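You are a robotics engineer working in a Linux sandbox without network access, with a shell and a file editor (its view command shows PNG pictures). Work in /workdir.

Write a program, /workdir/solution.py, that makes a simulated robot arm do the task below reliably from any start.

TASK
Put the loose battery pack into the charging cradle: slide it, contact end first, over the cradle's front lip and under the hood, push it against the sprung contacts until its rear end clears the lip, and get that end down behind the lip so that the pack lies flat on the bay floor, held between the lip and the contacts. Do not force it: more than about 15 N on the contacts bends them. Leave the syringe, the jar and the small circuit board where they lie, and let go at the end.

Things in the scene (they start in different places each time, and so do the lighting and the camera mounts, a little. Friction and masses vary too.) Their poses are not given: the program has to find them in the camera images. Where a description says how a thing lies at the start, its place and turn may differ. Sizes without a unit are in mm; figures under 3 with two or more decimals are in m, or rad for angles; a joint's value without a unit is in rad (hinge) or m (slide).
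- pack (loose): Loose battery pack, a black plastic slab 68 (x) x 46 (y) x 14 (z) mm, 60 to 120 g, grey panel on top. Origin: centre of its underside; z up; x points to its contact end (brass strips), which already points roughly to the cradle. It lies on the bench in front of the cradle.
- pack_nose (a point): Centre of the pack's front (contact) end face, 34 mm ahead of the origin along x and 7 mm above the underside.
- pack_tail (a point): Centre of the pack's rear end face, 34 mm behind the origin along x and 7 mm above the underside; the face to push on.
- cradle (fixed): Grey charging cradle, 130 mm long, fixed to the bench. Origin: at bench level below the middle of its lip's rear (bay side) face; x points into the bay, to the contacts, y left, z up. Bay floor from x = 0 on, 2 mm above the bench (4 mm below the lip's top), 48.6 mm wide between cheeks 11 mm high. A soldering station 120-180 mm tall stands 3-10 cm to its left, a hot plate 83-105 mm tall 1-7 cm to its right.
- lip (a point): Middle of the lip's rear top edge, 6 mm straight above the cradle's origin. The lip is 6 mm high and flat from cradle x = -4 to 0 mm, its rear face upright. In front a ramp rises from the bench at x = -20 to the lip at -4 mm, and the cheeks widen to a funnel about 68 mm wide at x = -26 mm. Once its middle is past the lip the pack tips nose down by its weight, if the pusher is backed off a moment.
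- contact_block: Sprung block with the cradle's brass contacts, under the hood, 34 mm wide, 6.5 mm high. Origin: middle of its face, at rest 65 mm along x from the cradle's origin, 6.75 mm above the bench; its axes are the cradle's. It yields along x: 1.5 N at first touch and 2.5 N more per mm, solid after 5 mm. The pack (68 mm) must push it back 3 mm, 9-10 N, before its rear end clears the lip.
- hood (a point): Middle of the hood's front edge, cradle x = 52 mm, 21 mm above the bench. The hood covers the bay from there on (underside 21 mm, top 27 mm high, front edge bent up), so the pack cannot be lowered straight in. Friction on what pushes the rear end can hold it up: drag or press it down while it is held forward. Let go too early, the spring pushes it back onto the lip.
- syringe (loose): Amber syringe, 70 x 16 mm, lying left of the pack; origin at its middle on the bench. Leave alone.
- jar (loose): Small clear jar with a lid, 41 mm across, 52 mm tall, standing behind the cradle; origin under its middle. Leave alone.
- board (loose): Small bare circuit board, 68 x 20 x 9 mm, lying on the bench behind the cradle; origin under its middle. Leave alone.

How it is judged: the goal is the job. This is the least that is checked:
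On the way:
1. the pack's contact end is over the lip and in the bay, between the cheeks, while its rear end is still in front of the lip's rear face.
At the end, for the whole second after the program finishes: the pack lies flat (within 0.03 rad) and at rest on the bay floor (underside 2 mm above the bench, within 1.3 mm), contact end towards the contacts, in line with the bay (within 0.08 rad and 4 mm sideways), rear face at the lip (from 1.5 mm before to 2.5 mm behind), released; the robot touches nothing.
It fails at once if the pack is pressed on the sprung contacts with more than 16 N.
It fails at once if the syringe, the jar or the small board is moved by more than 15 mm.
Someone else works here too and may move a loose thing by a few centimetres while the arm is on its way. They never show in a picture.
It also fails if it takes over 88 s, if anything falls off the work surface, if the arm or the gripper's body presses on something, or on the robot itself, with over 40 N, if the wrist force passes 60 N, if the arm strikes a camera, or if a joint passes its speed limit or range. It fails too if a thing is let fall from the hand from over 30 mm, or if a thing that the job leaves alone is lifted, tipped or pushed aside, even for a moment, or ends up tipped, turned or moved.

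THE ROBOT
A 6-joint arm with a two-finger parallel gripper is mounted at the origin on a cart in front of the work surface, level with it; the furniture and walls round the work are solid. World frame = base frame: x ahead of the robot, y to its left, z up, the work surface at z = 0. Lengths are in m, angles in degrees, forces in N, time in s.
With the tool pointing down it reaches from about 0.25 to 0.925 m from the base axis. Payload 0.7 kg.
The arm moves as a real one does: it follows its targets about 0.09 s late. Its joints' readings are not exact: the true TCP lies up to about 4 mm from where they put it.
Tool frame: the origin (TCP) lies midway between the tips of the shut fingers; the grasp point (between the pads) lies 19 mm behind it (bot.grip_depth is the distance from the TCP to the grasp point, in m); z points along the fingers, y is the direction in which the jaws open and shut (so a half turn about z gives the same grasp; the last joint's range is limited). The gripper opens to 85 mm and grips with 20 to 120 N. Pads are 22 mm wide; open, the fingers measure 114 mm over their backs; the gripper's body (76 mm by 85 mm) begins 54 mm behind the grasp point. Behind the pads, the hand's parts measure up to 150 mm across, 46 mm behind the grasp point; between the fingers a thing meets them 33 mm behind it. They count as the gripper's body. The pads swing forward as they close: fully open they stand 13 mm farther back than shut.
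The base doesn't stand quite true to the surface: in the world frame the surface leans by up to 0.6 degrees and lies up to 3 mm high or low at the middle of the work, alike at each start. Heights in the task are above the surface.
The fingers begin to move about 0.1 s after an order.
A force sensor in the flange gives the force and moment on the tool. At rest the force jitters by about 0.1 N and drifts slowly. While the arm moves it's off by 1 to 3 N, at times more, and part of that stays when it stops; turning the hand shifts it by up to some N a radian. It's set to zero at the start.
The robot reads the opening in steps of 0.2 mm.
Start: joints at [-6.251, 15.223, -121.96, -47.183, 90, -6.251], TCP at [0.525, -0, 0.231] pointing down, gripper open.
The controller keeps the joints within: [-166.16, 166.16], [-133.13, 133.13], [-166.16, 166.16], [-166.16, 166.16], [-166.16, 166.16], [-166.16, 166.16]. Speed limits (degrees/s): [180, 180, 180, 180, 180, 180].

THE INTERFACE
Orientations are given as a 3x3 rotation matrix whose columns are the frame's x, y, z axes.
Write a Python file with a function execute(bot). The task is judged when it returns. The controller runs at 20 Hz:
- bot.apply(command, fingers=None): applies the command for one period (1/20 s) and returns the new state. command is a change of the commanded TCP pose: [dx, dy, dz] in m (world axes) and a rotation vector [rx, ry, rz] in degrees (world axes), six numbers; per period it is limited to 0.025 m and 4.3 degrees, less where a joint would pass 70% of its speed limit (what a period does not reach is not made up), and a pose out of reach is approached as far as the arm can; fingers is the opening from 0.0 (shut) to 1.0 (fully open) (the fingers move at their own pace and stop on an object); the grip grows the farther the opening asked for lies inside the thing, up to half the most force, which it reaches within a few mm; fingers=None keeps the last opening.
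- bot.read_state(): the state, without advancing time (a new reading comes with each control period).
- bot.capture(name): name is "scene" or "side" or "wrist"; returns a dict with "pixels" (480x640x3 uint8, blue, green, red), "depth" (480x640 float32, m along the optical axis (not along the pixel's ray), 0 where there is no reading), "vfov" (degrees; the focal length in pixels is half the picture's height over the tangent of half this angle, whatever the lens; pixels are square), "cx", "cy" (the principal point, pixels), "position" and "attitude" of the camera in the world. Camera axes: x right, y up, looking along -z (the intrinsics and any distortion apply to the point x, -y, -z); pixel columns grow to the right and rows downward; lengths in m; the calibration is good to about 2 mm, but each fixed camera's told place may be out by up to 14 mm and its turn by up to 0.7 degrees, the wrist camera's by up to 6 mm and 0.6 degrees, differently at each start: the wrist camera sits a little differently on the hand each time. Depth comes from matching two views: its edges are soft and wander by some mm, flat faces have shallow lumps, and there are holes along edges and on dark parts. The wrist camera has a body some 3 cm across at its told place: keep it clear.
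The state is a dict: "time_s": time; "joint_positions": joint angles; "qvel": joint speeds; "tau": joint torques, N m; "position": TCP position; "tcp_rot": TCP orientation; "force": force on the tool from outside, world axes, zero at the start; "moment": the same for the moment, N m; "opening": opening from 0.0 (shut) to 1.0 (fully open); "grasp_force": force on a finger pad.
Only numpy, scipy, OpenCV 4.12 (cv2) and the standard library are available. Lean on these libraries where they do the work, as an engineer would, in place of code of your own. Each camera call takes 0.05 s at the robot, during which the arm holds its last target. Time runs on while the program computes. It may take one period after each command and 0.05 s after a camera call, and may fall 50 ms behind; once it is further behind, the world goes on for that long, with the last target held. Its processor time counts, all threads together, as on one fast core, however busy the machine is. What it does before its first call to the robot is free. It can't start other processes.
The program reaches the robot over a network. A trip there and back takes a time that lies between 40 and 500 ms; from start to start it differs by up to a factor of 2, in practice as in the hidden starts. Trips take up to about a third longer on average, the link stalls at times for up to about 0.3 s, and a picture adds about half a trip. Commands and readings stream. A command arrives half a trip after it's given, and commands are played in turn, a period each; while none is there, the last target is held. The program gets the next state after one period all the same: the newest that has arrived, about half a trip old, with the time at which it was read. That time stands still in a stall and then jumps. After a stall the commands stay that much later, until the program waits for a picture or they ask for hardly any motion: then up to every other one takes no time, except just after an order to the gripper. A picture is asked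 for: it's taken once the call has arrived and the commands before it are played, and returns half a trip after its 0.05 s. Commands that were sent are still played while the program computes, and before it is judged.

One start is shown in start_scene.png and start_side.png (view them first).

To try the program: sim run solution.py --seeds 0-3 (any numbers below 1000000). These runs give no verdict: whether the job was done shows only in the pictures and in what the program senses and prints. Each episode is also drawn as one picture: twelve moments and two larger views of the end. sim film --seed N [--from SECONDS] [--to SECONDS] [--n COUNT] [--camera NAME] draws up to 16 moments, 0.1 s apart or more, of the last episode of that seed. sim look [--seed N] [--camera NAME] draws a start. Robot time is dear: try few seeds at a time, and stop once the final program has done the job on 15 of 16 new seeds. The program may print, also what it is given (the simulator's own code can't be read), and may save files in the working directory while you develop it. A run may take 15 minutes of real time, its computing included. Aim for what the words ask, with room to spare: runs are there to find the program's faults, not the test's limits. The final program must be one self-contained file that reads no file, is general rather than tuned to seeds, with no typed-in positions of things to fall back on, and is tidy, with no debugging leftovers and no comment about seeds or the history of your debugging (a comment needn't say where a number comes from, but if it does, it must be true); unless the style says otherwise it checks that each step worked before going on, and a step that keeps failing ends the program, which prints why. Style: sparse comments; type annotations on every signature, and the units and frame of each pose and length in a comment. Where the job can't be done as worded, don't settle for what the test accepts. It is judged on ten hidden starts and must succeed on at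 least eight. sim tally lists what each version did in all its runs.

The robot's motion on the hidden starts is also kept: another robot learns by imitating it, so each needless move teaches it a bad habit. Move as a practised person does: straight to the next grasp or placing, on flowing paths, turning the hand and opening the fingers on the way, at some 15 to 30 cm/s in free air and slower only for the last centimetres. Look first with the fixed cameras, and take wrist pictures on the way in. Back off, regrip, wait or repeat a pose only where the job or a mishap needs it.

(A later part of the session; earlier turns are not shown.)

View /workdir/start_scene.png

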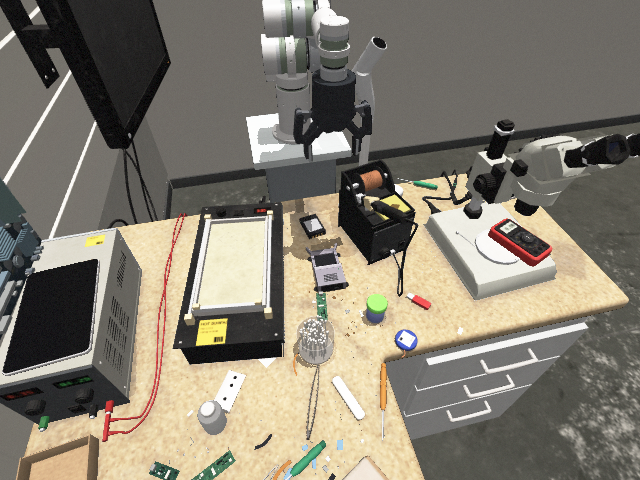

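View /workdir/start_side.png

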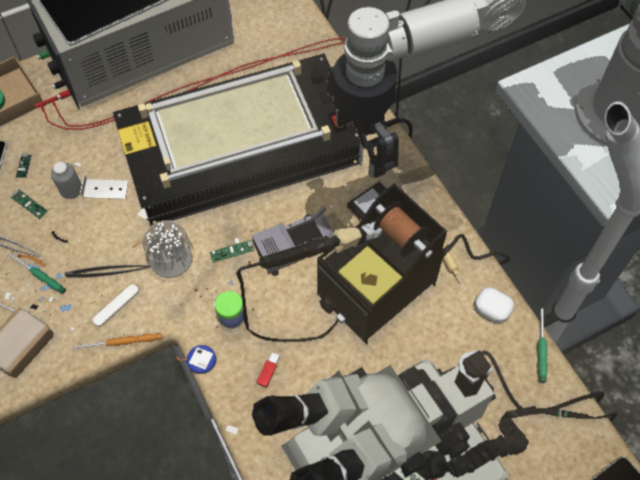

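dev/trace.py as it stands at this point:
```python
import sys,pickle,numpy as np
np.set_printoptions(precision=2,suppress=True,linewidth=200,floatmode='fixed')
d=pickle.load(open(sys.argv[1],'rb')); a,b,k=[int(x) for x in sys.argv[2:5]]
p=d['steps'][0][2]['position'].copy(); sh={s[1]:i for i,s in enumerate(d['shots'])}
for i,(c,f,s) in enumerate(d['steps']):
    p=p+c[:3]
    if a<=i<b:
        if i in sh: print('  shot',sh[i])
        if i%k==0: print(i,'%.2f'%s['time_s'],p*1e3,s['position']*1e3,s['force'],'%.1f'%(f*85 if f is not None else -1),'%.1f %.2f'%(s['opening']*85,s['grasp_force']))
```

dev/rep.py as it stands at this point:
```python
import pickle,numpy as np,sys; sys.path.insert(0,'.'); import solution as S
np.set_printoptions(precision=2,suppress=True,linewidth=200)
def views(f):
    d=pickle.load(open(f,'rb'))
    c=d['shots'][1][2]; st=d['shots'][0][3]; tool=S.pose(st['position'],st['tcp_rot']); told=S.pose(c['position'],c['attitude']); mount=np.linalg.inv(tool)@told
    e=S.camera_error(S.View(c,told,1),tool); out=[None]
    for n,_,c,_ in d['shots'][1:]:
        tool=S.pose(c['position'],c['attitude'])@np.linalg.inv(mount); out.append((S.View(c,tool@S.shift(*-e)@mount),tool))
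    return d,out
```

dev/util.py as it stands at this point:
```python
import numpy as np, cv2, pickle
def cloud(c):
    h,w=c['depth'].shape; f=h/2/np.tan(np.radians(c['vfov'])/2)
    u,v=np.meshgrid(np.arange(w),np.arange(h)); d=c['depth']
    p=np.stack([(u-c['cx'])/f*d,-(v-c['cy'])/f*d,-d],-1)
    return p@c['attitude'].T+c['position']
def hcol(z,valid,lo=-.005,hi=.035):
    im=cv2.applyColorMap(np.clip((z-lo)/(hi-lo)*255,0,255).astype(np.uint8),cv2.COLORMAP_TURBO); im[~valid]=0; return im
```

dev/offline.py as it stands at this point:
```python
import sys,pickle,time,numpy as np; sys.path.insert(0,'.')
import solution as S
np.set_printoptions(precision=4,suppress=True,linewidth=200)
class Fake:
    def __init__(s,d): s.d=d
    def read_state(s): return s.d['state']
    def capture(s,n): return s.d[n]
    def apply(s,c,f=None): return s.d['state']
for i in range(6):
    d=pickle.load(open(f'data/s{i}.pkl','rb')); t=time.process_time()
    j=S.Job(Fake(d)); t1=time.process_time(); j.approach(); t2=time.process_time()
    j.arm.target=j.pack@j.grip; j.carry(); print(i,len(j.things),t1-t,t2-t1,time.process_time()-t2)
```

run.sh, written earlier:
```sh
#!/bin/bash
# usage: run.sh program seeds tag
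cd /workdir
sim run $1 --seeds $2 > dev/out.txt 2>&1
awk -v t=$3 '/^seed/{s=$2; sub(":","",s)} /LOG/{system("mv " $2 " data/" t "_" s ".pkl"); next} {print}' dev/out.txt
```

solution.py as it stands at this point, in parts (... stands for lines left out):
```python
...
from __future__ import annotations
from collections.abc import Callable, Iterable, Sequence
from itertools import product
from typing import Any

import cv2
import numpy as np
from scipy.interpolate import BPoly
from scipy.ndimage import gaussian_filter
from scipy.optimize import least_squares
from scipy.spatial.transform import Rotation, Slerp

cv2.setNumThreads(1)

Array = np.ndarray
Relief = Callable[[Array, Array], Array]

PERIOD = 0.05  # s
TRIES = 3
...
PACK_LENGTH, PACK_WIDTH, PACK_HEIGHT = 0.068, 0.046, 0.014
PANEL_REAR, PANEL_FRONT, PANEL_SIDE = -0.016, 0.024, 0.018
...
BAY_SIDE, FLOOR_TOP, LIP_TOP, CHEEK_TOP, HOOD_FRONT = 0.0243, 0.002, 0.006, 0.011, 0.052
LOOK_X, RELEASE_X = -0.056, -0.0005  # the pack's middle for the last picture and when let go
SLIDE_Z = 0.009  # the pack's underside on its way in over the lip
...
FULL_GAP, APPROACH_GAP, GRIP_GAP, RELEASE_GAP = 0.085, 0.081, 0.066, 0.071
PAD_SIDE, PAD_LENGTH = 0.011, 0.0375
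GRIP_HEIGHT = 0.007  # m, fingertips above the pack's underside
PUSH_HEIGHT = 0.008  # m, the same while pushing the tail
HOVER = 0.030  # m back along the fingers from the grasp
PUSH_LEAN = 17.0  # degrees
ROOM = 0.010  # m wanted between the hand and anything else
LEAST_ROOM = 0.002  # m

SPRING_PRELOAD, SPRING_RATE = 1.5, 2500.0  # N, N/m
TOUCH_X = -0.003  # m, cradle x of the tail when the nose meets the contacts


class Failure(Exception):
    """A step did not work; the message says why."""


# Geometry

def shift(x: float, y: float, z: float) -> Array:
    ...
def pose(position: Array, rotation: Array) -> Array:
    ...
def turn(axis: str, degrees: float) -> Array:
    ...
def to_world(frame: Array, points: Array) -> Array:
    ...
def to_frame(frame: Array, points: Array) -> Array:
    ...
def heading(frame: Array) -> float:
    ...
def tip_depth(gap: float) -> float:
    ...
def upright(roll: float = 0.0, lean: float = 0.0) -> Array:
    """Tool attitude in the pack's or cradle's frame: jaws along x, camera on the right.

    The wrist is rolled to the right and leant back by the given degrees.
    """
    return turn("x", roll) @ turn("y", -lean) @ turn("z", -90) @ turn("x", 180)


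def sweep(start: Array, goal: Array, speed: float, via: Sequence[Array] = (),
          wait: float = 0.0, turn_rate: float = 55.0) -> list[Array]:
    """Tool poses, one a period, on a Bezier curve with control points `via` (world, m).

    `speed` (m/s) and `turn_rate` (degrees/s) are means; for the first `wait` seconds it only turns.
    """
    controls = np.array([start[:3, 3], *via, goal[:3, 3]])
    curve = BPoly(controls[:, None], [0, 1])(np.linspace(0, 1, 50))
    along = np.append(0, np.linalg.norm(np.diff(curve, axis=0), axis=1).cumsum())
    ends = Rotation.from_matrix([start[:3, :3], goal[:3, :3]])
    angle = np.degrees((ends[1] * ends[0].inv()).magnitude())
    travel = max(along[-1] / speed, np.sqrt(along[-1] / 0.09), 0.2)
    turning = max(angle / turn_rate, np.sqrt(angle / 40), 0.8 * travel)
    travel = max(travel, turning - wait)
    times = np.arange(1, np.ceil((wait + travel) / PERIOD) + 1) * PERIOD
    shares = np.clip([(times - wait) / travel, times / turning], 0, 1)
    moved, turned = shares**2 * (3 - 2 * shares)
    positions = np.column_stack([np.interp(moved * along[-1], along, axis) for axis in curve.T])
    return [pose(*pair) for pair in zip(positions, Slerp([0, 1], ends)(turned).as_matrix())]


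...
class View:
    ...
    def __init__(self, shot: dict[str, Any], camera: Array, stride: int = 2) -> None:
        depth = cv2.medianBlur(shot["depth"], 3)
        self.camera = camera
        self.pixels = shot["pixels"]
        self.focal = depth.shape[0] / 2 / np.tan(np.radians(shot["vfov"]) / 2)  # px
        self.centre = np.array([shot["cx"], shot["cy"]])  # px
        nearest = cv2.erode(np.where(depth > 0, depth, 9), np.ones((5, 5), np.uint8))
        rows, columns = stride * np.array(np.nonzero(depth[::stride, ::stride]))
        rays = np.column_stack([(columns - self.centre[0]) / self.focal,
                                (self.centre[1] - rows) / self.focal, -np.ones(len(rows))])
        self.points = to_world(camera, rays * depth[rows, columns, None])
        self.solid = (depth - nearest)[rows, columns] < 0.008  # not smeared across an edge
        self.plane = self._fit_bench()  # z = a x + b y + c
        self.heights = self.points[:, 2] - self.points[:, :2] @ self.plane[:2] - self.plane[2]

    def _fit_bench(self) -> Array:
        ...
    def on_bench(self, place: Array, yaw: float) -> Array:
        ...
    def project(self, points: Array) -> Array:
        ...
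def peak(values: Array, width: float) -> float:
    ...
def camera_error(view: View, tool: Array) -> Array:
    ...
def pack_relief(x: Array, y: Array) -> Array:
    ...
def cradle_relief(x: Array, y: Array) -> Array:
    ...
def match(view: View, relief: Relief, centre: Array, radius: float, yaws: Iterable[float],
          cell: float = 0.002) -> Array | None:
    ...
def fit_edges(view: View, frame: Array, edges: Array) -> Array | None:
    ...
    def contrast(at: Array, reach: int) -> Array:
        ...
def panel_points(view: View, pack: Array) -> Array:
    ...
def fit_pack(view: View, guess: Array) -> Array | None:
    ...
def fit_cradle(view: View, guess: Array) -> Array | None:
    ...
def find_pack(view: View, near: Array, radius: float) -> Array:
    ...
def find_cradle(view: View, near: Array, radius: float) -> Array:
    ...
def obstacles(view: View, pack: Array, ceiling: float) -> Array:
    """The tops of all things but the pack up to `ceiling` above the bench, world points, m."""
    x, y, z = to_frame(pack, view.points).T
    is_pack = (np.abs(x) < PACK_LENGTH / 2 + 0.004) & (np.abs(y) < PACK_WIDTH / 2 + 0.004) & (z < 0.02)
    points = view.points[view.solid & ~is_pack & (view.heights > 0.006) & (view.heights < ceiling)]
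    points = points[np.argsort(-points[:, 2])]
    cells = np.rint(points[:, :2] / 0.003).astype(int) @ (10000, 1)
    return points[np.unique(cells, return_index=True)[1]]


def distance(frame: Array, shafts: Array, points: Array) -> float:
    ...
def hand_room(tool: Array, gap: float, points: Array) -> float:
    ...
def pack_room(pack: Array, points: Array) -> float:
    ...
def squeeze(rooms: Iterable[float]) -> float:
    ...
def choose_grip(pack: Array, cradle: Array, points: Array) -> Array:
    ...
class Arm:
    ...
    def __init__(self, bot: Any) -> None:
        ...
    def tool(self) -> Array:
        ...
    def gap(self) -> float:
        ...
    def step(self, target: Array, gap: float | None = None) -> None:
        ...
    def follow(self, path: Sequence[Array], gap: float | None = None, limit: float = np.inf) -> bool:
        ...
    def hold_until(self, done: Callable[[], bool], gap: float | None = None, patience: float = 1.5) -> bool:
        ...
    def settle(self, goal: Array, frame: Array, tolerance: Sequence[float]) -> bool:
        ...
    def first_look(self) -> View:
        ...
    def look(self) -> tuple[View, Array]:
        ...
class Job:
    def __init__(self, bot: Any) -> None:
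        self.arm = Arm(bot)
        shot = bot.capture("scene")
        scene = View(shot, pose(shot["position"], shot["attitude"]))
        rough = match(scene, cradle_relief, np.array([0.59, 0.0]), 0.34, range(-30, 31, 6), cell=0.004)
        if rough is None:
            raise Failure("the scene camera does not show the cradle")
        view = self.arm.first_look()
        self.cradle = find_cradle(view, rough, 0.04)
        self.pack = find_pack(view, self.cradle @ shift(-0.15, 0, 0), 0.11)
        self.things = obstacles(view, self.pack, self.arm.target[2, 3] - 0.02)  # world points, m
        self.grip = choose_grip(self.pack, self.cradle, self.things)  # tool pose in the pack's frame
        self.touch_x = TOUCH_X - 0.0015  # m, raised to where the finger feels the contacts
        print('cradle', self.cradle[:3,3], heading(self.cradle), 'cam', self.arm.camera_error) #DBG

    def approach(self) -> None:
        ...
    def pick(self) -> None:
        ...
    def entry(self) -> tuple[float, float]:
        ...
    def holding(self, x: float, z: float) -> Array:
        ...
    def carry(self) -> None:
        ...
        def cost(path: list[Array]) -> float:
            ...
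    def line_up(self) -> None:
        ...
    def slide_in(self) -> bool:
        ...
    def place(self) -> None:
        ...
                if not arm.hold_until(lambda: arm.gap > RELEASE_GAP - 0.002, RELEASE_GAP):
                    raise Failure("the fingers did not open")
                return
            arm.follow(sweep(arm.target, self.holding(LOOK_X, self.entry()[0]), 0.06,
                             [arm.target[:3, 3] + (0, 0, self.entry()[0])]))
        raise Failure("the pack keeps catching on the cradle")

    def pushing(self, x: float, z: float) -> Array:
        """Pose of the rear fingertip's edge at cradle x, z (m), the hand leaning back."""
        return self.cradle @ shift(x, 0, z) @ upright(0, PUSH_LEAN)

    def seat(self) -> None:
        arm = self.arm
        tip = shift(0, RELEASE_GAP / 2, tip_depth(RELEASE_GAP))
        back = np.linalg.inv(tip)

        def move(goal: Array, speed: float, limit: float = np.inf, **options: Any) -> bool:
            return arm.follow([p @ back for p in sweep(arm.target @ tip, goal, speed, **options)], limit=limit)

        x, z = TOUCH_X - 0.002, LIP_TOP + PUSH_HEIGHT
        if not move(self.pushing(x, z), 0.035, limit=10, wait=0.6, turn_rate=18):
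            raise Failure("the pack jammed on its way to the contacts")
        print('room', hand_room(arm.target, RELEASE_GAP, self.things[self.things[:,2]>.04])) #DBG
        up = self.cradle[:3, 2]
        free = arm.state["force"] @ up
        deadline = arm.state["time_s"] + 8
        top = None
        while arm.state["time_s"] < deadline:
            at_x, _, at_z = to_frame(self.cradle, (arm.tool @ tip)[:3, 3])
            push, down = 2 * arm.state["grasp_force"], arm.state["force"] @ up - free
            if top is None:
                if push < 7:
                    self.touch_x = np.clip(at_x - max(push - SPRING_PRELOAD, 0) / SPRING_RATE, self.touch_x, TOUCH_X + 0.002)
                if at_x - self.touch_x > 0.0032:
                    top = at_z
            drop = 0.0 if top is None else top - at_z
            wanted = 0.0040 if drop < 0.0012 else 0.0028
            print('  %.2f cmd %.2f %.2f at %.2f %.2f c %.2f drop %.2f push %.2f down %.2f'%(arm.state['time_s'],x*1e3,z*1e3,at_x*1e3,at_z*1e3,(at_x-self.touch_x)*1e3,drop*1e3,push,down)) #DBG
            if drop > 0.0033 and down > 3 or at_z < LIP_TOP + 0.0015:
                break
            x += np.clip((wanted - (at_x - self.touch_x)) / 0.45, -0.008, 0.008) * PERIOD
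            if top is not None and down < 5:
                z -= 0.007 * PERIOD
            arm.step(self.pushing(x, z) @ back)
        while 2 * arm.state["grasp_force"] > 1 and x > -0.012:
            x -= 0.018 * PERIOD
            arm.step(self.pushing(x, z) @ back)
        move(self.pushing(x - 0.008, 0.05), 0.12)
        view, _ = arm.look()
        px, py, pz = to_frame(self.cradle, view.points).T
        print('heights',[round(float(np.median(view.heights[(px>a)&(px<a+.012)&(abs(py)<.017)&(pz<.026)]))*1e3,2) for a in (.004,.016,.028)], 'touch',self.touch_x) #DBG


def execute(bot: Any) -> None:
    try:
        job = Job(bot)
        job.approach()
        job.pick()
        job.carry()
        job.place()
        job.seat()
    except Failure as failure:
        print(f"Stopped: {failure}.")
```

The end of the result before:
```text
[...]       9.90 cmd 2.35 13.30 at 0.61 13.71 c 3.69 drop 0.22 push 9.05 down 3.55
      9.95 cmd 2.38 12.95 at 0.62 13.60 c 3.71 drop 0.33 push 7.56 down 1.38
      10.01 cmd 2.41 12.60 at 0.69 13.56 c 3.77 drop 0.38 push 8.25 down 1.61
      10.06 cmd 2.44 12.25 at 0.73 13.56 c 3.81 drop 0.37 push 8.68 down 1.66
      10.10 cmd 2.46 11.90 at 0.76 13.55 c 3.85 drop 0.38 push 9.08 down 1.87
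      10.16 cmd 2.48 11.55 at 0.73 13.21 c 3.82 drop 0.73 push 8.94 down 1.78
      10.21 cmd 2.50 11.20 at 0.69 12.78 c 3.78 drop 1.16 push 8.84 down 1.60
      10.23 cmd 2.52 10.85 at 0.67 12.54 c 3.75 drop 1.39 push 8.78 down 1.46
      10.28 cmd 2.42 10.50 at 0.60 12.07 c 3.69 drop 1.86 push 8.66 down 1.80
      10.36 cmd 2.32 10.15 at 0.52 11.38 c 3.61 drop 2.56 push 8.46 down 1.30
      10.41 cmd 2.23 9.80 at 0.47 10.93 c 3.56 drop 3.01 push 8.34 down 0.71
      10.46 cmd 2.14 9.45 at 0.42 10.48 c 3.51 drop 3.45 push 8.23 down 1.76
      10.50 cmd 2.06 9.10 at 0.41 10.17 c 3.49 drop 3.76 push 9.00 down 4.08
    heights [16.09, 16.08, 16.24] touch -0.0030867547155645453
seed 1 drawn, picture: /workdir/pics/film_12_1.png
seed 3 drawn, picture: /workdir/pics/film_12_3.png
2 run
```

```bash
cd /workdir; export OMP_NUM_THREADS=1 OPENBLAS_NUM_THREADS=1; python3 dev/trace.py data/b_1.pkl 186 400 1;  python3 dev/trace.py data/b_3.pkl 38 150 2; cat > dev/map.py <<'E'
import sys; sys.path.insert(0,'dev')
from rep import *
import cv2; from util import hcol
ims=[]
for f in sys.argv[1:]:
    d,V=views(f)
    cr=S.find_cradle(V[1][0],S.shift(.565,-.04,0),.05); p1=S.find_pack(V[1][0],S.shift(.44,-.03,0),.06); p2=S.find_pack(V[2][0],p1,.06)
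    a,b=S.obstacles(V[1][0],p1,.21),S.obstacles(V[2][0],p2,.025); th=np.vstack([a,b])
    g=p2@S.shift(0,0,.007)@S.upright()@S.shift(0,0,.0075)
    r=np.array([S.hand_room(g,.081,t[None]) for t in th]); o=np.argsort(r)[:6]; print(f);print(np.c_[th[o]*1e3,r[o]*1e3,o>=len(a)])
    im=np.zeros((900,700,3),np.uint8); col=hcol(th[:,2:3],np.ones((len(th),1),bool),-.02,.18)
    px=lambda t:(int((.12-t[1])*2500),int((.70-t[0])*2500))
    for i,(t,c) in enumerate(zip(th,col)): cv2.circle(im,px(t),3,[int(v) for v in c[0]],-1 if i<len(a) else 1)
    cv2.polylines(im,[np.array([px(t) for t in S.to_world(p2,np.array([[.034,.023,0],[-.034,.023,0],[-.034,-.023,0],[.034,-.023,0]]))])],True,(255,255,255))
    ims.append(im)
cv2.imwrite('pics/a.png',np.hstack(ims))
E
python3 dev/map.py data/b_1.pkl data/b_3.pkl
```

View /workdir/pics/a.png

```text
186 10.34 [595.42 -46.11  12.14] [593.92 -47.01  15.55] [-19.17   5.44  -0.12] -1.0 70.9 6.00
187 10.39 [595.39 -46.11  11.79] [593.87 -47.00  15.12] [-19.62   5.50  -0.29] -1.0 70.9 6.01
188 10.43 [595.35 -46.10  11.44] [593.85 -47.00  14.89] [-19.55   5.75   0.24] -1.0 70.9 6.02
189 10.48 [595.19 -46.09  11.09] [593.81 -46.99  14.47] [-19.00   5.88   0.47] -1.0 70.9 6.00
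190 10.55 [595.03 -46.08  10.74] [593.75 -46.98  13.99] [-19.24   5.81  -0.42] -1.0 70.9 5.99
191 10.59 [594.88 -46.07  10.40] [593.71 -46.97  13.69] [-19.22   5.80  -0.57] -1.0 70.9 6.02
192 10.65 [594.73 -46.07  10.05] [593.65 -46.97  13.28] [-19.06   5.60  -0.51] -1.0 70.9 5.91
193 10.68 [594.59 -46.06   9.70] [593.62 -46.96  13.07] [-19.39   5.05  -0.49] -1.0 70.9 5.90
194 10.72 [594.45 -46.05   9.35] [593.59 -46.96  12.82] [-19.07   5.03  -0.84] -1.0 70.9 5.91
195 10.78 [594.31 -46.04   9.00] [593.54 -46.95  12.47] [-18.88   5.76  -0.47] -1.0 70.9 5.92
196 10.84 [594.18 -46.03   8.65] [593.54 -46.95  12.20] [-19.92   5.54   2.17] -1.0 70.9 6.45
197 10.89 [593.29 -45.99   8.66] [593.65 -46.96  12.18] [-20.99   6.17   4.01] -1.0 70.9 7.09
198 10.94 [592.39 -45.94   8.66] [593.75 -46.97  12.17] [-21.85   6.43   5.83] -1.0 70.9 7.46
199 10.99 [591.49 -45.90   8.67] [593.86 -46.99  12.16] [-22.24   6.52   7.15] -1.0 70.9 7.83
200 11.04 [590.59 -45.86   8.68] [593.99 -47.00  12.21] [-23.18   6.83   6.98] -1.0 70.9 8.00
201 11.10 [589.69 -45.81   8.68] [594.15 -47.02  12.33] [-22.98   7.44   4.61] -1.0 70.9 7.92
202 11.15 [588.79 -45.77   8.69] [594.12 -47.02  12.43] [-19.60   6.62   1.06] -1.0 70.9 6.33
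203 11.19 [587.89 -45.73   8.70] [593.94 -47.00  12.55] [-17.67   6.07  -0.31] -1.0 70.9 5.20
204 11.24 [586.99 -45.68   8.70] [593.39 -46.93  12.57] [-17.13   4.68  -1.31] -1.0 70.9 4.75
205 11.28 [586.09 -45.64   8.71] [592.84 -46.85  12.63] [-16.00   3.03  -1.42] -1.0 70.9 4.35
206 11.34 [585.19 -45.60   8.72] [592.37 -46.77  12.99] [-11.48   3.26  -2.88] -1.0 70.9 1.98
207 11.39 [584.30 -45.55   8.72] [592.26 -46.76  13.50] [-8.27  1.80 -3.35] -1.0 70.9 0.87
208 11.43 [583.40 -45.51   8.73] [592.07 -46.72  13.99] [-7.90  1.04 -1.82] -1.0 70.9 0.03
209 11.47 [583.29 -45.51   9.37] [591.44 -46.60  14.11] [-6.67  0.70 -1.45] -1.0 70.9 0.00
210 11.52 [582.98 -45.50  11.14] [590.19 -46.36  13.59] [-6.85  0.89 -1.29] -1.0 70.9 0.00
211 11.59 [582.51 -45.50  13.87] [587.56 -45.85  12.23] [-8.15  1.65 -1.22] -1.0 70.9 0.00
212 11.64 [581.91 -45.49  17.37] [586.03 -45.55  11.46] [-7.54  0.87 -1.27] -1.0 70.9 0.00
213 11.69 [581.20 -45.48  21.45] [584.90 -45.33  11.00] [-7.78  1.15 -1.98] -1.0 70.9 0.00
214 11.74 [580.43 -45.47  25.91] [583.77 -45.12  10.69] [-6.73  1.28 -2.22] -1.0 70.9 0.00
215 11.79 [579.63 -45.46  30.58] [582.67 -44.90  11.75] [-7.24  1.54 -1.92] -1.0 70.9 0.00
216 11.84 [578.82 -45.45  35.27] [581.62 -44.70  14.33] [-7.71  0.29 -0.89] -1.0 70.9 0.00
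217 11.89 [578.04 -45.44  39.78] [580.92 -44.56  18.48] [-7.51  2.75 -1.02] -1.0 70.9 0.00
218 11.93 [577.32 -45.43  43.93] [580.54 -44.62  21.78] [-7.03  1.29 -0.95] -1.0 70.9 0.00
219 11.99 [576.70 -45.42  47.54] [579.81 -44.92  28.92] [-6.66  0.36 -2.30] -1.0 70.9 0.00
220 12.03 [576.21 -45.42  50.40] [579.31 -45.10  33.40] [-6.64  0.91 -1.30] -1.0 70.9 0.00
221 12.08 [575.87 -45.41  52.34] [578.69 -45.27  38.54] [-6.98  1.72 -3.12] -1.0 70.9 0.00
222 12.13 [575.73 -45.41  53.17] [578.08 -45.41  43.24] [-7.45  1.73 -2.13] -1.0 70.9 0.00
223 12.19 [575.73 -45.41  53.19] [577.43 -45.53  47.95] [-8.35  2.55 -0.63] -1.0 70.9 0.00
38 2.79 [435.41 -42.55  30.31] [438.45 -43.81  32.20] [ 0.08 -3.37 -0.62] -1.0 81.0 0.00
40 2.92 [431.45 -38.34  30.54] [437.92 -44.07  31.65] [ 0.08 -3.21 -0.65] -1.0 81.0 0.00
42 3.02 [426.22 -32.76  28.74] [436.68 -43.75  31.46] [ 0.55 -3.19 -0.74] -1.0 81.0 0.00
44 3.12 [424.14 -30.48  20.59] [433.38 -42.38  31.45] [-0.24 -3.01 -0.66] -1.0 81.0 0.00
46 3.22 [423.88 -30.12  12.10] [428.89 -37.66  30.88] [-0.06 -4.29  0.28] -1.0 81.0 0.00
48 3.33 [423.86 -30.03   5.35] [425.29 -33.11  25.11] [-0.56 -3.04  0.22] -1.0 81.0 0.00
50 3.42 [423.86 -30.01   1.68] [424.07 -32.00  15.98] [-1.07 -2.15 -0.16] -1.0 81.0 0.00
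52 3.52 [423.86 -30.00   1.37] [422.94 -31.63   8.43] [-0.50 -2.25 -0.39] 66.0 81.0 0.00
54 3.60 [423.86 -30.00   1.37] [421.88 -31.05   3.51] [-0.73 -2.37 -0.62] 66.0 81.0 0.00
56 3.72 [423.86 -30.00   1.37] [421.40 -30.31   1.16] [-0.96 -2.91 -0.81] 66.0 81.0 0.00
58 3.82 [423.86 -30.00   1.37] [422.12 -30.05   1.37] [ 0.90 -2.39 -0.08] 66.0 69.8 0.00
60 3.92 [423.88 -30.01   2.03] [422.92 -30.02   1.81] [-2.74 -2.73  6.96] -1.0 66.7 34.62
62 4.02 [424.16 -30.05   6.88] [422.92 -30.01   1.81] [-2.64 -2.99  7.02] -1.0 66.7 34.63
64 4.09 [426.02 -30.35  15.46] [422.92 -30.01   1.81] [-2.67 -2.86  7.23] -1.0 66.7 34.64
66 4.22 [431.59 -31.19  25.70] [422.11 -29.81   2.71] [ 0.98 -2.51 -2.03] -1.0 66.5 34.75
68 4.31 [442.16 -32.69  34.15] [422.96 -29.99   8.67] [-0.19 -3.06 -2.11] -1.0 66.5 34.75
70 4.42 [456.10 -34.46  38.26] [427.91 -30.70  20.32] [-0.77 -1.92 -1.51] -1.0 66.5 34.75
72 4.53 [470.69 -36.02  38.04] [437.15 -31.95  30.15] [-0.95 -1.71 -1.10] -1.0 66.5 34.75
74 4.62 [483.95 -37.08  34.64] [449.40 -33.59  36.34] [-0.14 -2.02 -1.74] -1.0 66.5 34.75
76 4.72 [494.57 -37.56  29.54] [464.25 -35.32  38.36] [-0.25 -1.61 -1.47] -1.0 66.5 34.75
78 4.81 [501.83 -37.60  24.44] [476.59 -36.57  38.46] [-0.51 -1.41 -2.06] -1.0 66.5 34.75
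80 4.92 [505.53 -37.48  21.14] [491.60 -37.65  35.26] [ 0.75 -2.51 -2.64] -1.0 66.5 34.75
82 5.01 [506.05 -37.45  20.65] [498.95 -37.82  30.56] [ 0.83 -2.59 -0.99] -1.0 66.5 34.75
  shot 3
84 5.40 [508.51 -37.39  20.64] [506.23 -37.42  21.24] [-0.29 -1.85 -1.34] -1.0 66.5 34.75
86 5.48 [514.90 -37.23  20.62] [506.29 -37.43  21.23] [-0.24 -2.17 -1.27] -1.0 66.5 34.75
88 5.61 [523.78 -37.01  20.58] [508.50 -37.48  21.23] [-0.18 -2.58 -1.43] -1.0 66.5 34.75
90 5.71 [533.68 -36.76  20.47] [514.78 -37.33  21.36] [-0.68 -1.18  0.15] -1.0 66.5 34.75
92 5.81 [543.14 -36.52  20.15] [522.93 -37.09  21.28] [-0.63 -2.27 -1.00] -1.0 66.5 34.75
94 5.91 [550.60 -36.32  18.99] [530.92 -36.86  21.21] [-2.54 -1.98 -2.00] -1.0 66.5 34.75
96 6.00 [552.45 -36.24  15.56] [538.96 -36.62  20.88] [-1.79 -1.98 -2.09] -1.0 66.5 34.75
98 6.09 [552.45 -36.24  15.13] [547.20 -36.46  20.48] [-0.37 -2.42 -1.14] -1.0 66.5 34.75
100 6.19 [552.45 -36.24  15.13] [552.79 -36.32  18.48] [ 0.98 -2.57 -0.32] -1.0 66.5 34.75
102 6.31 [552.93 -36.21  14.76] [552.16 -36.06  14.85] [-0.02 -2.09 -1.08] -1.0 66.5 34.75
104 6.38 [555.93 -36.06  12.40] [552.09 -36.05  14.67] [ 0.47 -2.29 -0.87] -1.0 66.5 34.75
106 6.51 [559.73 -35.88   9.42] [552.10 -36.05  14.66] [-0.11 -2.17 -0.62] -1.0 66.5 34.75
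108 6.60 [562.02 -35.76   7.63] [554.19 -36.28  14.22] [-0.06 -1.98  0.40] -1.0 66.5 34.75
110 6.69 [562.09 -35.76   7.57] [558.11 -36.20  12.17] [-0.80 -1.34 -1.35] -1.0 66.5 34.75
112 6.80 [562.09 -35.76   7.57] [562.05 -36.01   9.35] [-0.33 -2.60 -1.79] -1.0 66.5 34.75
114 6.91 [562.09 -35.76   7.57] [562.68 -35.82   8.00] [-0.43 -2.36 -1.32] 71.0 66.5 34.75
116 6.99 [562.09 -35.76   7.57] [562.57 -35.79   7.91] [-0.40 -2.56 -1.43] 71.0 66.5 34.75
118 7.11 [562.09 -35.76   7.57] [562.47 -35.78   7.84] [-0.67 -2.73 -0.24] 71.0 70.5 0.00
120 7.20 [562.17 -35.76   7.90] [562.46 -35.78   7.83] [-0.53 -2.64 -0.47] -1.0 70.9 0.00
122 7.31 [562.37 -35.76   8.79] [562.38 -35.76   7.77] [-0.79 -3.00 -1.26] -1.0 70.9 0.00
124 7.38 [562.62 -35.75  10.09] [562.42 -35.77   7.79] [-1.31 -2.91 -0.81] -1.0 70.9 0.00
126 7.51 [562.85 -35.75  11.68] [566.28 -35.38  11.02] [ 0.71 -2.69 -1.41] -1.0 70.9 0.05
128 7.61 [563.03 -35.76  13.38] [566.49 -34.07  12.07] [-0.48 -2.58 -0.61] -1.0 70.9 0.03
130 7.71 [563.12 -35.76  15.04] [566.79 -32.55  13.50] [-0.17 -2.66 -0.80] -1.0 70.9 0.03
132 7.81 [564.23 -35.71  16.48] [566.91 -32.11  15.03] [-0.29 -4.16 -0.66] -1.0 70.9 0.01
134 7.91 [567.12 -35.57  17.52] [566.90 -32.05  16.53] [-0.47 -2.87 -0.58] -1.0 70.9 0.00
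136 8.00 [571.30 -35.37  18.02] [567.06 -32.04  17.69] [-0.96 -2.35 -0.92] -1.0 70.9 0.02
138 8.11 [576.28 -35.12  17.96] [568.78 -31.97  18.62] [-0.46 -3.09  0.32] -1.0 70.9 0.10
140 8.20 [581.50 -34.86  17.83] [571.09 -31.72  18.79] [-0.88 -3.06 -0.87] -1.0 70.9 0.07
142 8.28 [586.43 -34.61  17.70] [571.71 -31.60  17.81] [-1.86 -1.62 -0.82] -1.0 70.9 0.16
144 8.41 [590.53 -34.41  17.59] [578.99 -32.93  18.62] [-0.40 -3.37 -0.45] -1.0 70.9 0.07
146 8.51 [593.29 -34.27  17.52] [584.26 -33.89  18.32] [-0.28 -2.24 -0.83] -1.0 70.9 0.12
148 8.61 [594.18 -34.22  17.50] [588.83 -34.74  18.14] [-0.14 -1.97 -1.05] -1.0 70.9 0.12
data/b_1.pkl
[[ 473.9   -91.96  126.76    0.      0.  ]
 [ 505.11  -14.1     9.35    8.56    1.  ]
 [ 465.17 -112.48  103.49   21.78    0.  ]
 [ 482.1    28.3   117.65   21.87    0.  ]
 [ 491.12   30.62   98.25   23.96    0.  ]
 [ 487.62   31.42  126.79   24.97    0.  ]]
data/b_3.pkl
[[488.69 -35.86   8.46  13.24   1.  ]
 [492.91 -44.14   8.3   18.67   1.  ]
 [491.66 -16.51  11.45  19.04   1.  ]
 [493.57 -44.53   8.88  19.22   1.  ]
 [386.39   8.41  12.62  19.87   1.  ]
 [492.27 -14.72  10.12  20.87   1.  ]]
```

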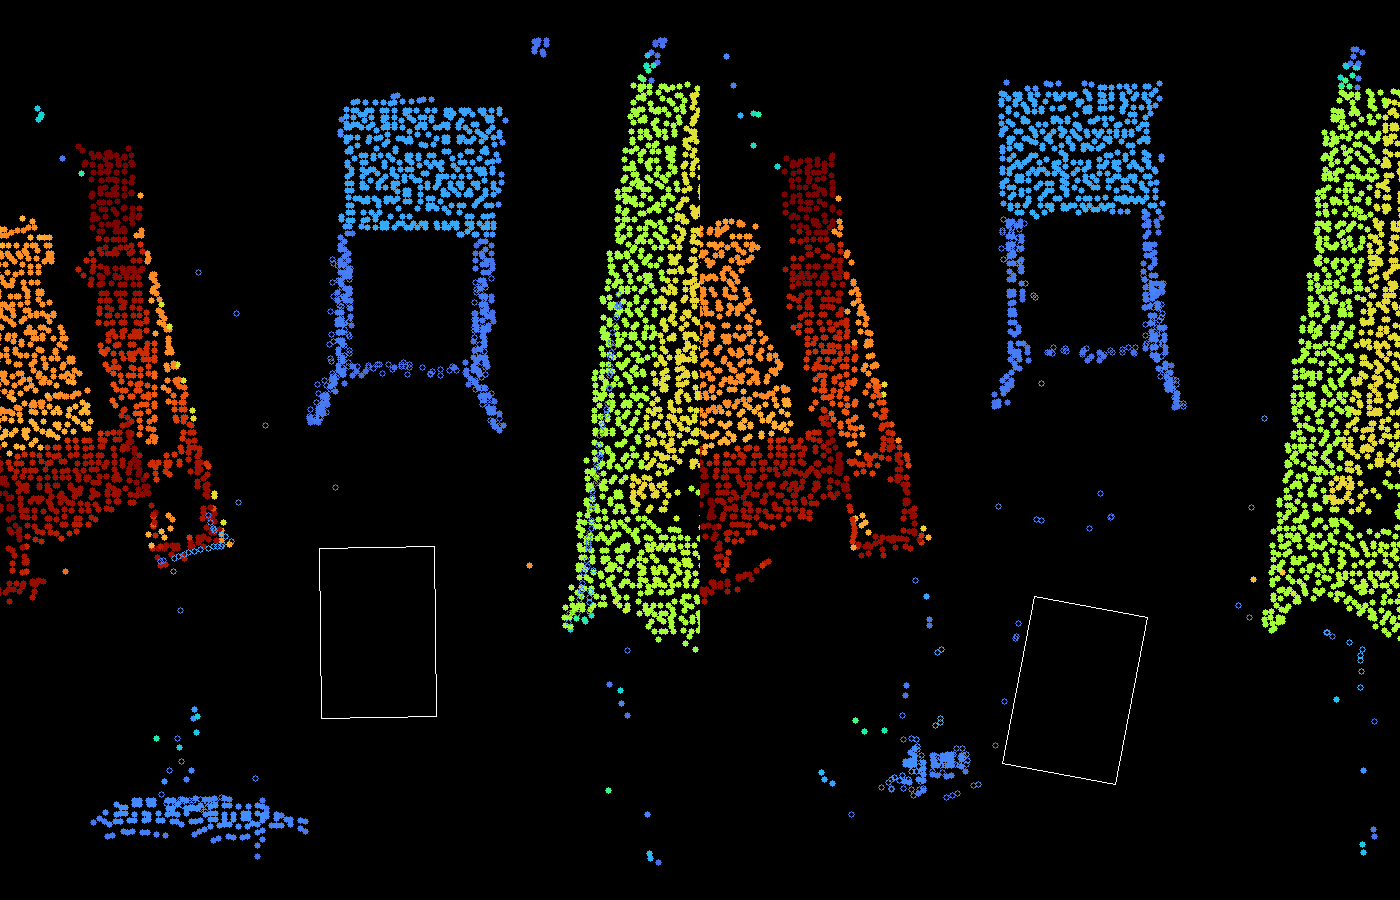

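```bash
cd /workdir; cp solution.py dev/src.py; python3 - <<'E'
s=open('dev/src.py').read()
def rep(a,b):
    global s
    assert a in s,a
    s=s.replace(a,b)
rep("np.ones((5, 5), np.uint8))","np.ones((7, 7), np.uint8))")
rep("from scipy.spatial.transform","from scipy.spatial import KDTree\nfrom scipy.spatial.transform")
rep('''    return points[np.unique(cells, return_index=True)[1]]
''','''    tops = points[np.unique(cells, return_index=True)[1]]
    crowd = KDTree(points, balanced_tree=False).query(tops, k=7)[0][:, -1]
    return tops[crowd < 6 * np.linalg.norm(tops - view.camera[:3, 3], axis=1) / view.focal]
''')
rep('''TOUCH_X = -0.003  # m, cradle x of the tail when the nose meets the contacts
''','''TOUCH_X = -0.003  # m, cradle x of the tail when the nose meets the contacts
CLEAR_TRAVEL, MOST_TRAVEL = 0.0038, 0.0043  # m of spring travel that get the tilted pack past the lip
HOLD_FORCE = 8.5  # N forward while the tail is dragged down
''')
a=s.index("    def pushing("); b=s.index("def execute")
s=s[:a]+'''    def pushing(self, x: float, z: float) -> Array:
        """Tool pose, leaning back, with the rear fingertip's edge at cradle x, z (m)."""
        return self.cradle @ shift(x, 0, z) @ upright(0, PUSH_LEAN) @ np.linalg.inv(REAR_TIP)

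    def fingertip(self, tool: Array) -> tuple[float, float]:
        """Cradle x and z (m) of the rear fingertip's edge."""
        x, _, z = to_frame(self.cradle, (tool @ REAR_TIP)[:3, 3])
        return float(x), float(z)

    def push_up(self) -> None:
        """Lean back about the rear fingertip and slide the pack under the hood."""
        goal = self.pushing(TOUCH_X - 0.002, LIP_TOP + PUSH_HEIGHT)
        path = sweep(self.arm.target @ REAR_TIP, goal @ REAR_TIP, 0.035, wait=0.6, turn_rate=18)
        if not self.arm.follow([tip @ np.linalg.inv(REAR_TIP) for tip in path], limit=10):
            self.withdraw()
            raise Failure("the pack jammed on its way to the contacts")
        print('room', hand_room(self.arm.target, RELEASE_GAP, self.things[self.things[:,2]>.04])) #DBG

    def press_home(self, fall: float) -> None:
        """Push the tail past the lip and drag it down by `fall` (m).

        Friction on the lip adds to the push, so the load on the contacts is judged by how far
        they have yielded since the finger first felt them.
        """
        arm = self.arm
        x, z = self.fingertip(arm.target)
        up = self.cradle[:3, 2]
        unloaded = arm.state["force"] @ up
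        began = seen = arm.state["time_s"]
        wanted, top, hooked = CLEAR_TRAVEL, None, False
        while arm.state["time_s"] < began + 5:
            at_x, at_z = self.fingertip(arm.tool)
            push = 2 * arm.state["grasp_force"]  # the reading is the mean over both pads
            down = arm.state["force"] @ up - unloaded
            if top is None and self.feeling and push < 7:
                felt = at_x - max(push - SPRING_PRELOAD, 0) / SPRING_RATE
                self.touch_x = float(np.clip(felt, self.touch_x, TOUCH_X + 0.0015))
            travel = at_x - self.touch_x
            if top is None and travel > 0.003:
                top = at_z
            drop = 0.0 if top is None else top - at_z
            hooked = hooked or (drop > 0.0008 and down < 3)
            print('  %.2f cmd %.2f %.2f at %.2f %.2f c %.2f drop %.2f push %.2f down %.2f'%(arm.state['time_s'],x*1e3,z*1e3,at_x*1e3,at_z*1e3,travel*1e3,drop*1e3,push,down),hooked) #DBG
            landed = top is not None and drop > fall - 0.0007 and down > 2.5
            if landed or at_z < LIP_TOP + 0.0015 or push > 13.5 + 0.5 * max(down, 0):
                break
            if arm.state["time_s"] > seen:  # no advance on stale readings
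                if travel > CLEAR_TRAVEL - 0.0002:
                    wanted = min(wanted + 0.0006 * PERIOD, MOST_TRAVEL)
                short = (HOLD_FORCE - push) / SPRING_RATE if hooked else wanted - travel
                # However late the readings, lead the finger by no more than the arm gives way.
                x = min(x + np.clip(short / 0.45, -0.008, 0.008) * PERIOD,
                        self.touch_x + wanted + 0.00025 * push)
                if travel > 0.0012 and down < (3 if top is None else 5):
                    z -= np.clip((fall + 0.0005 - drop) / 0.45, 0.0025, 0.007) * PERIOD
            seen = arm.state["time_s"]
            arm.step(self.pushing(x, z))
        self.feeling = False

    def withdraw(self) -> None:
        """Let go by opening the fingers, then rise clear."""
        arm = self.arm
        x, z = self.fingertip(arm.target)
        arm.follow(sweep(arm.target, self.pushing(x - 0.008, 0.05), 0.1, [self.pushing(x - 0.006, z)[:3, 3]]), FULL_GAP)

    def tail_rise(self) -> float:
        """How far the pack's tail stands above its place on the bay floor, m."""
        view, _ = self.arm.look()
        x, y, z = to_frame(self.cradle, view.points).T
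        heights = []
        for start in (0.004, 0.028):
            patch = (x > start) & (x < start + 0.014) & (np.abs(y) < 0.017) & (z < 0.03)
            heights.append(peak(view.heights[patch], 0.001) - FLOOR_TOP - PACK_HEIGHT)
        print('heights', np.array(heights)*1e3, 'touch', self.touch_x) #DBG
        if not all(-0.0015 < height < 0.0055 for height in heights):
            raise Failure("the pack does not lie in the bay")
        return heights[0] * PACK_LENGTH / (PACK_LENGTH - 0.011)

    def seat(self) -> None:
        arm = self.arm
        self.push_up()
        fall = LIP_TOP - FLOOR_TOP
        for attempt in range(TRIES):
            if attempt:
                behind = self.pushing(TOUCH_X - 0.005, FLOOR_TOP + fall + PUSH_HEIGHT + 0.001)
                arm.follow(sweep(arm.target, behind, 0.05), RELEASE_GAP)
                arm.settle(behind, self.cradle, (0.001, 0.002, 0.001))
            self.press_home(fall)
            self.withdraw()
            fall = min(self.tail_rise(), LIP_TOP - FLOOR_TOP)
            if fall < 0.001:
                return
        raise Failure("the pack's tail does not stay down behind the lip")


'''+s[b:]
rep('''        print('cradle', self.cradle''','''        self.feeling = True
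        print('cradle', self.cradle''')
rep('''def sweep(''','''REAR_TIP = shift(0, RELEASE_GAP / 2, tip_depth(RELEASE_GAP))  # the pushing edge, tool frame


def sweep(''')
rep('''        print(f"Stopped: {failure}.")
''','''        print(f"Stopped: {failure}.")
    else:
        print("The pack is seated.")
''')
open('dev/src.py','w').write(s)
E
cat > dev/go.sh <<'E'
#!/bin/bash
cd /workdir; grep -v '#DBG' dev/src.py > solution.py; cat dev/src.py dev/logger.py dev/wrap.py > dev/logged.py; dev/run.sh dev/logged.py $1 $2 > dev/$2_$1.txt; grep -v ' cmd ' dev/$2_$1.txt
E
grep -v '#DBG' dev/src.py > solution.py; export OMP_NUM_THREADS=1 OPENBLAS_NUM_THREADS=1; python3 dev/map.py data/b_1.pkl data/b_3.pkl;  python3 dev/offline.py
```

View /workdir/pics/a.png

```text
data/b_1.pkl
[[488.5   30.39 102.64  23.75   0.  ]
 [488.04  32.15 174.92  26.05   0.  ]
 [497.2   32.9  102.84  27.29   0.  ]
 [484.    33.38 173.91  27.34   0.  ]
 [491.41  34.12 174.83  28.04   0.  ]
 [486.85  34.24 174.86  28.17   0.  ]]
data/b_3.pkl
[[394.07  13.23  11.26  26.3    1.  ]
 [395.89  12.96  13.99  26.57   1.  ]
 [398.21  13.27  13.03  27.79   1.  ]
 [393.55  15.59  12.3   28.35   0.  ]
 [397.83  14.53  14.2   28.78   1.  ]
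 [396.22  15.6   13.35  29.15   0.  ]]
0 4029 0.14376147499999997 0.015192116000000033 0.018870547999999987
1 4165 0.13829212400000002 0.014883195999999987 0.018341967000000015
2 4025 0.124449158 0.014180615000000008 0.02344011899999998
3 3937 0.12393405800000001 0.015164705999999972 0.019261046999999976
4 4150 0.1272525889999998 0.014804745000000175 0.01845191800000001
5 3901 0.1237494480000001 0.013668334999999976 0.019568148000000063
```

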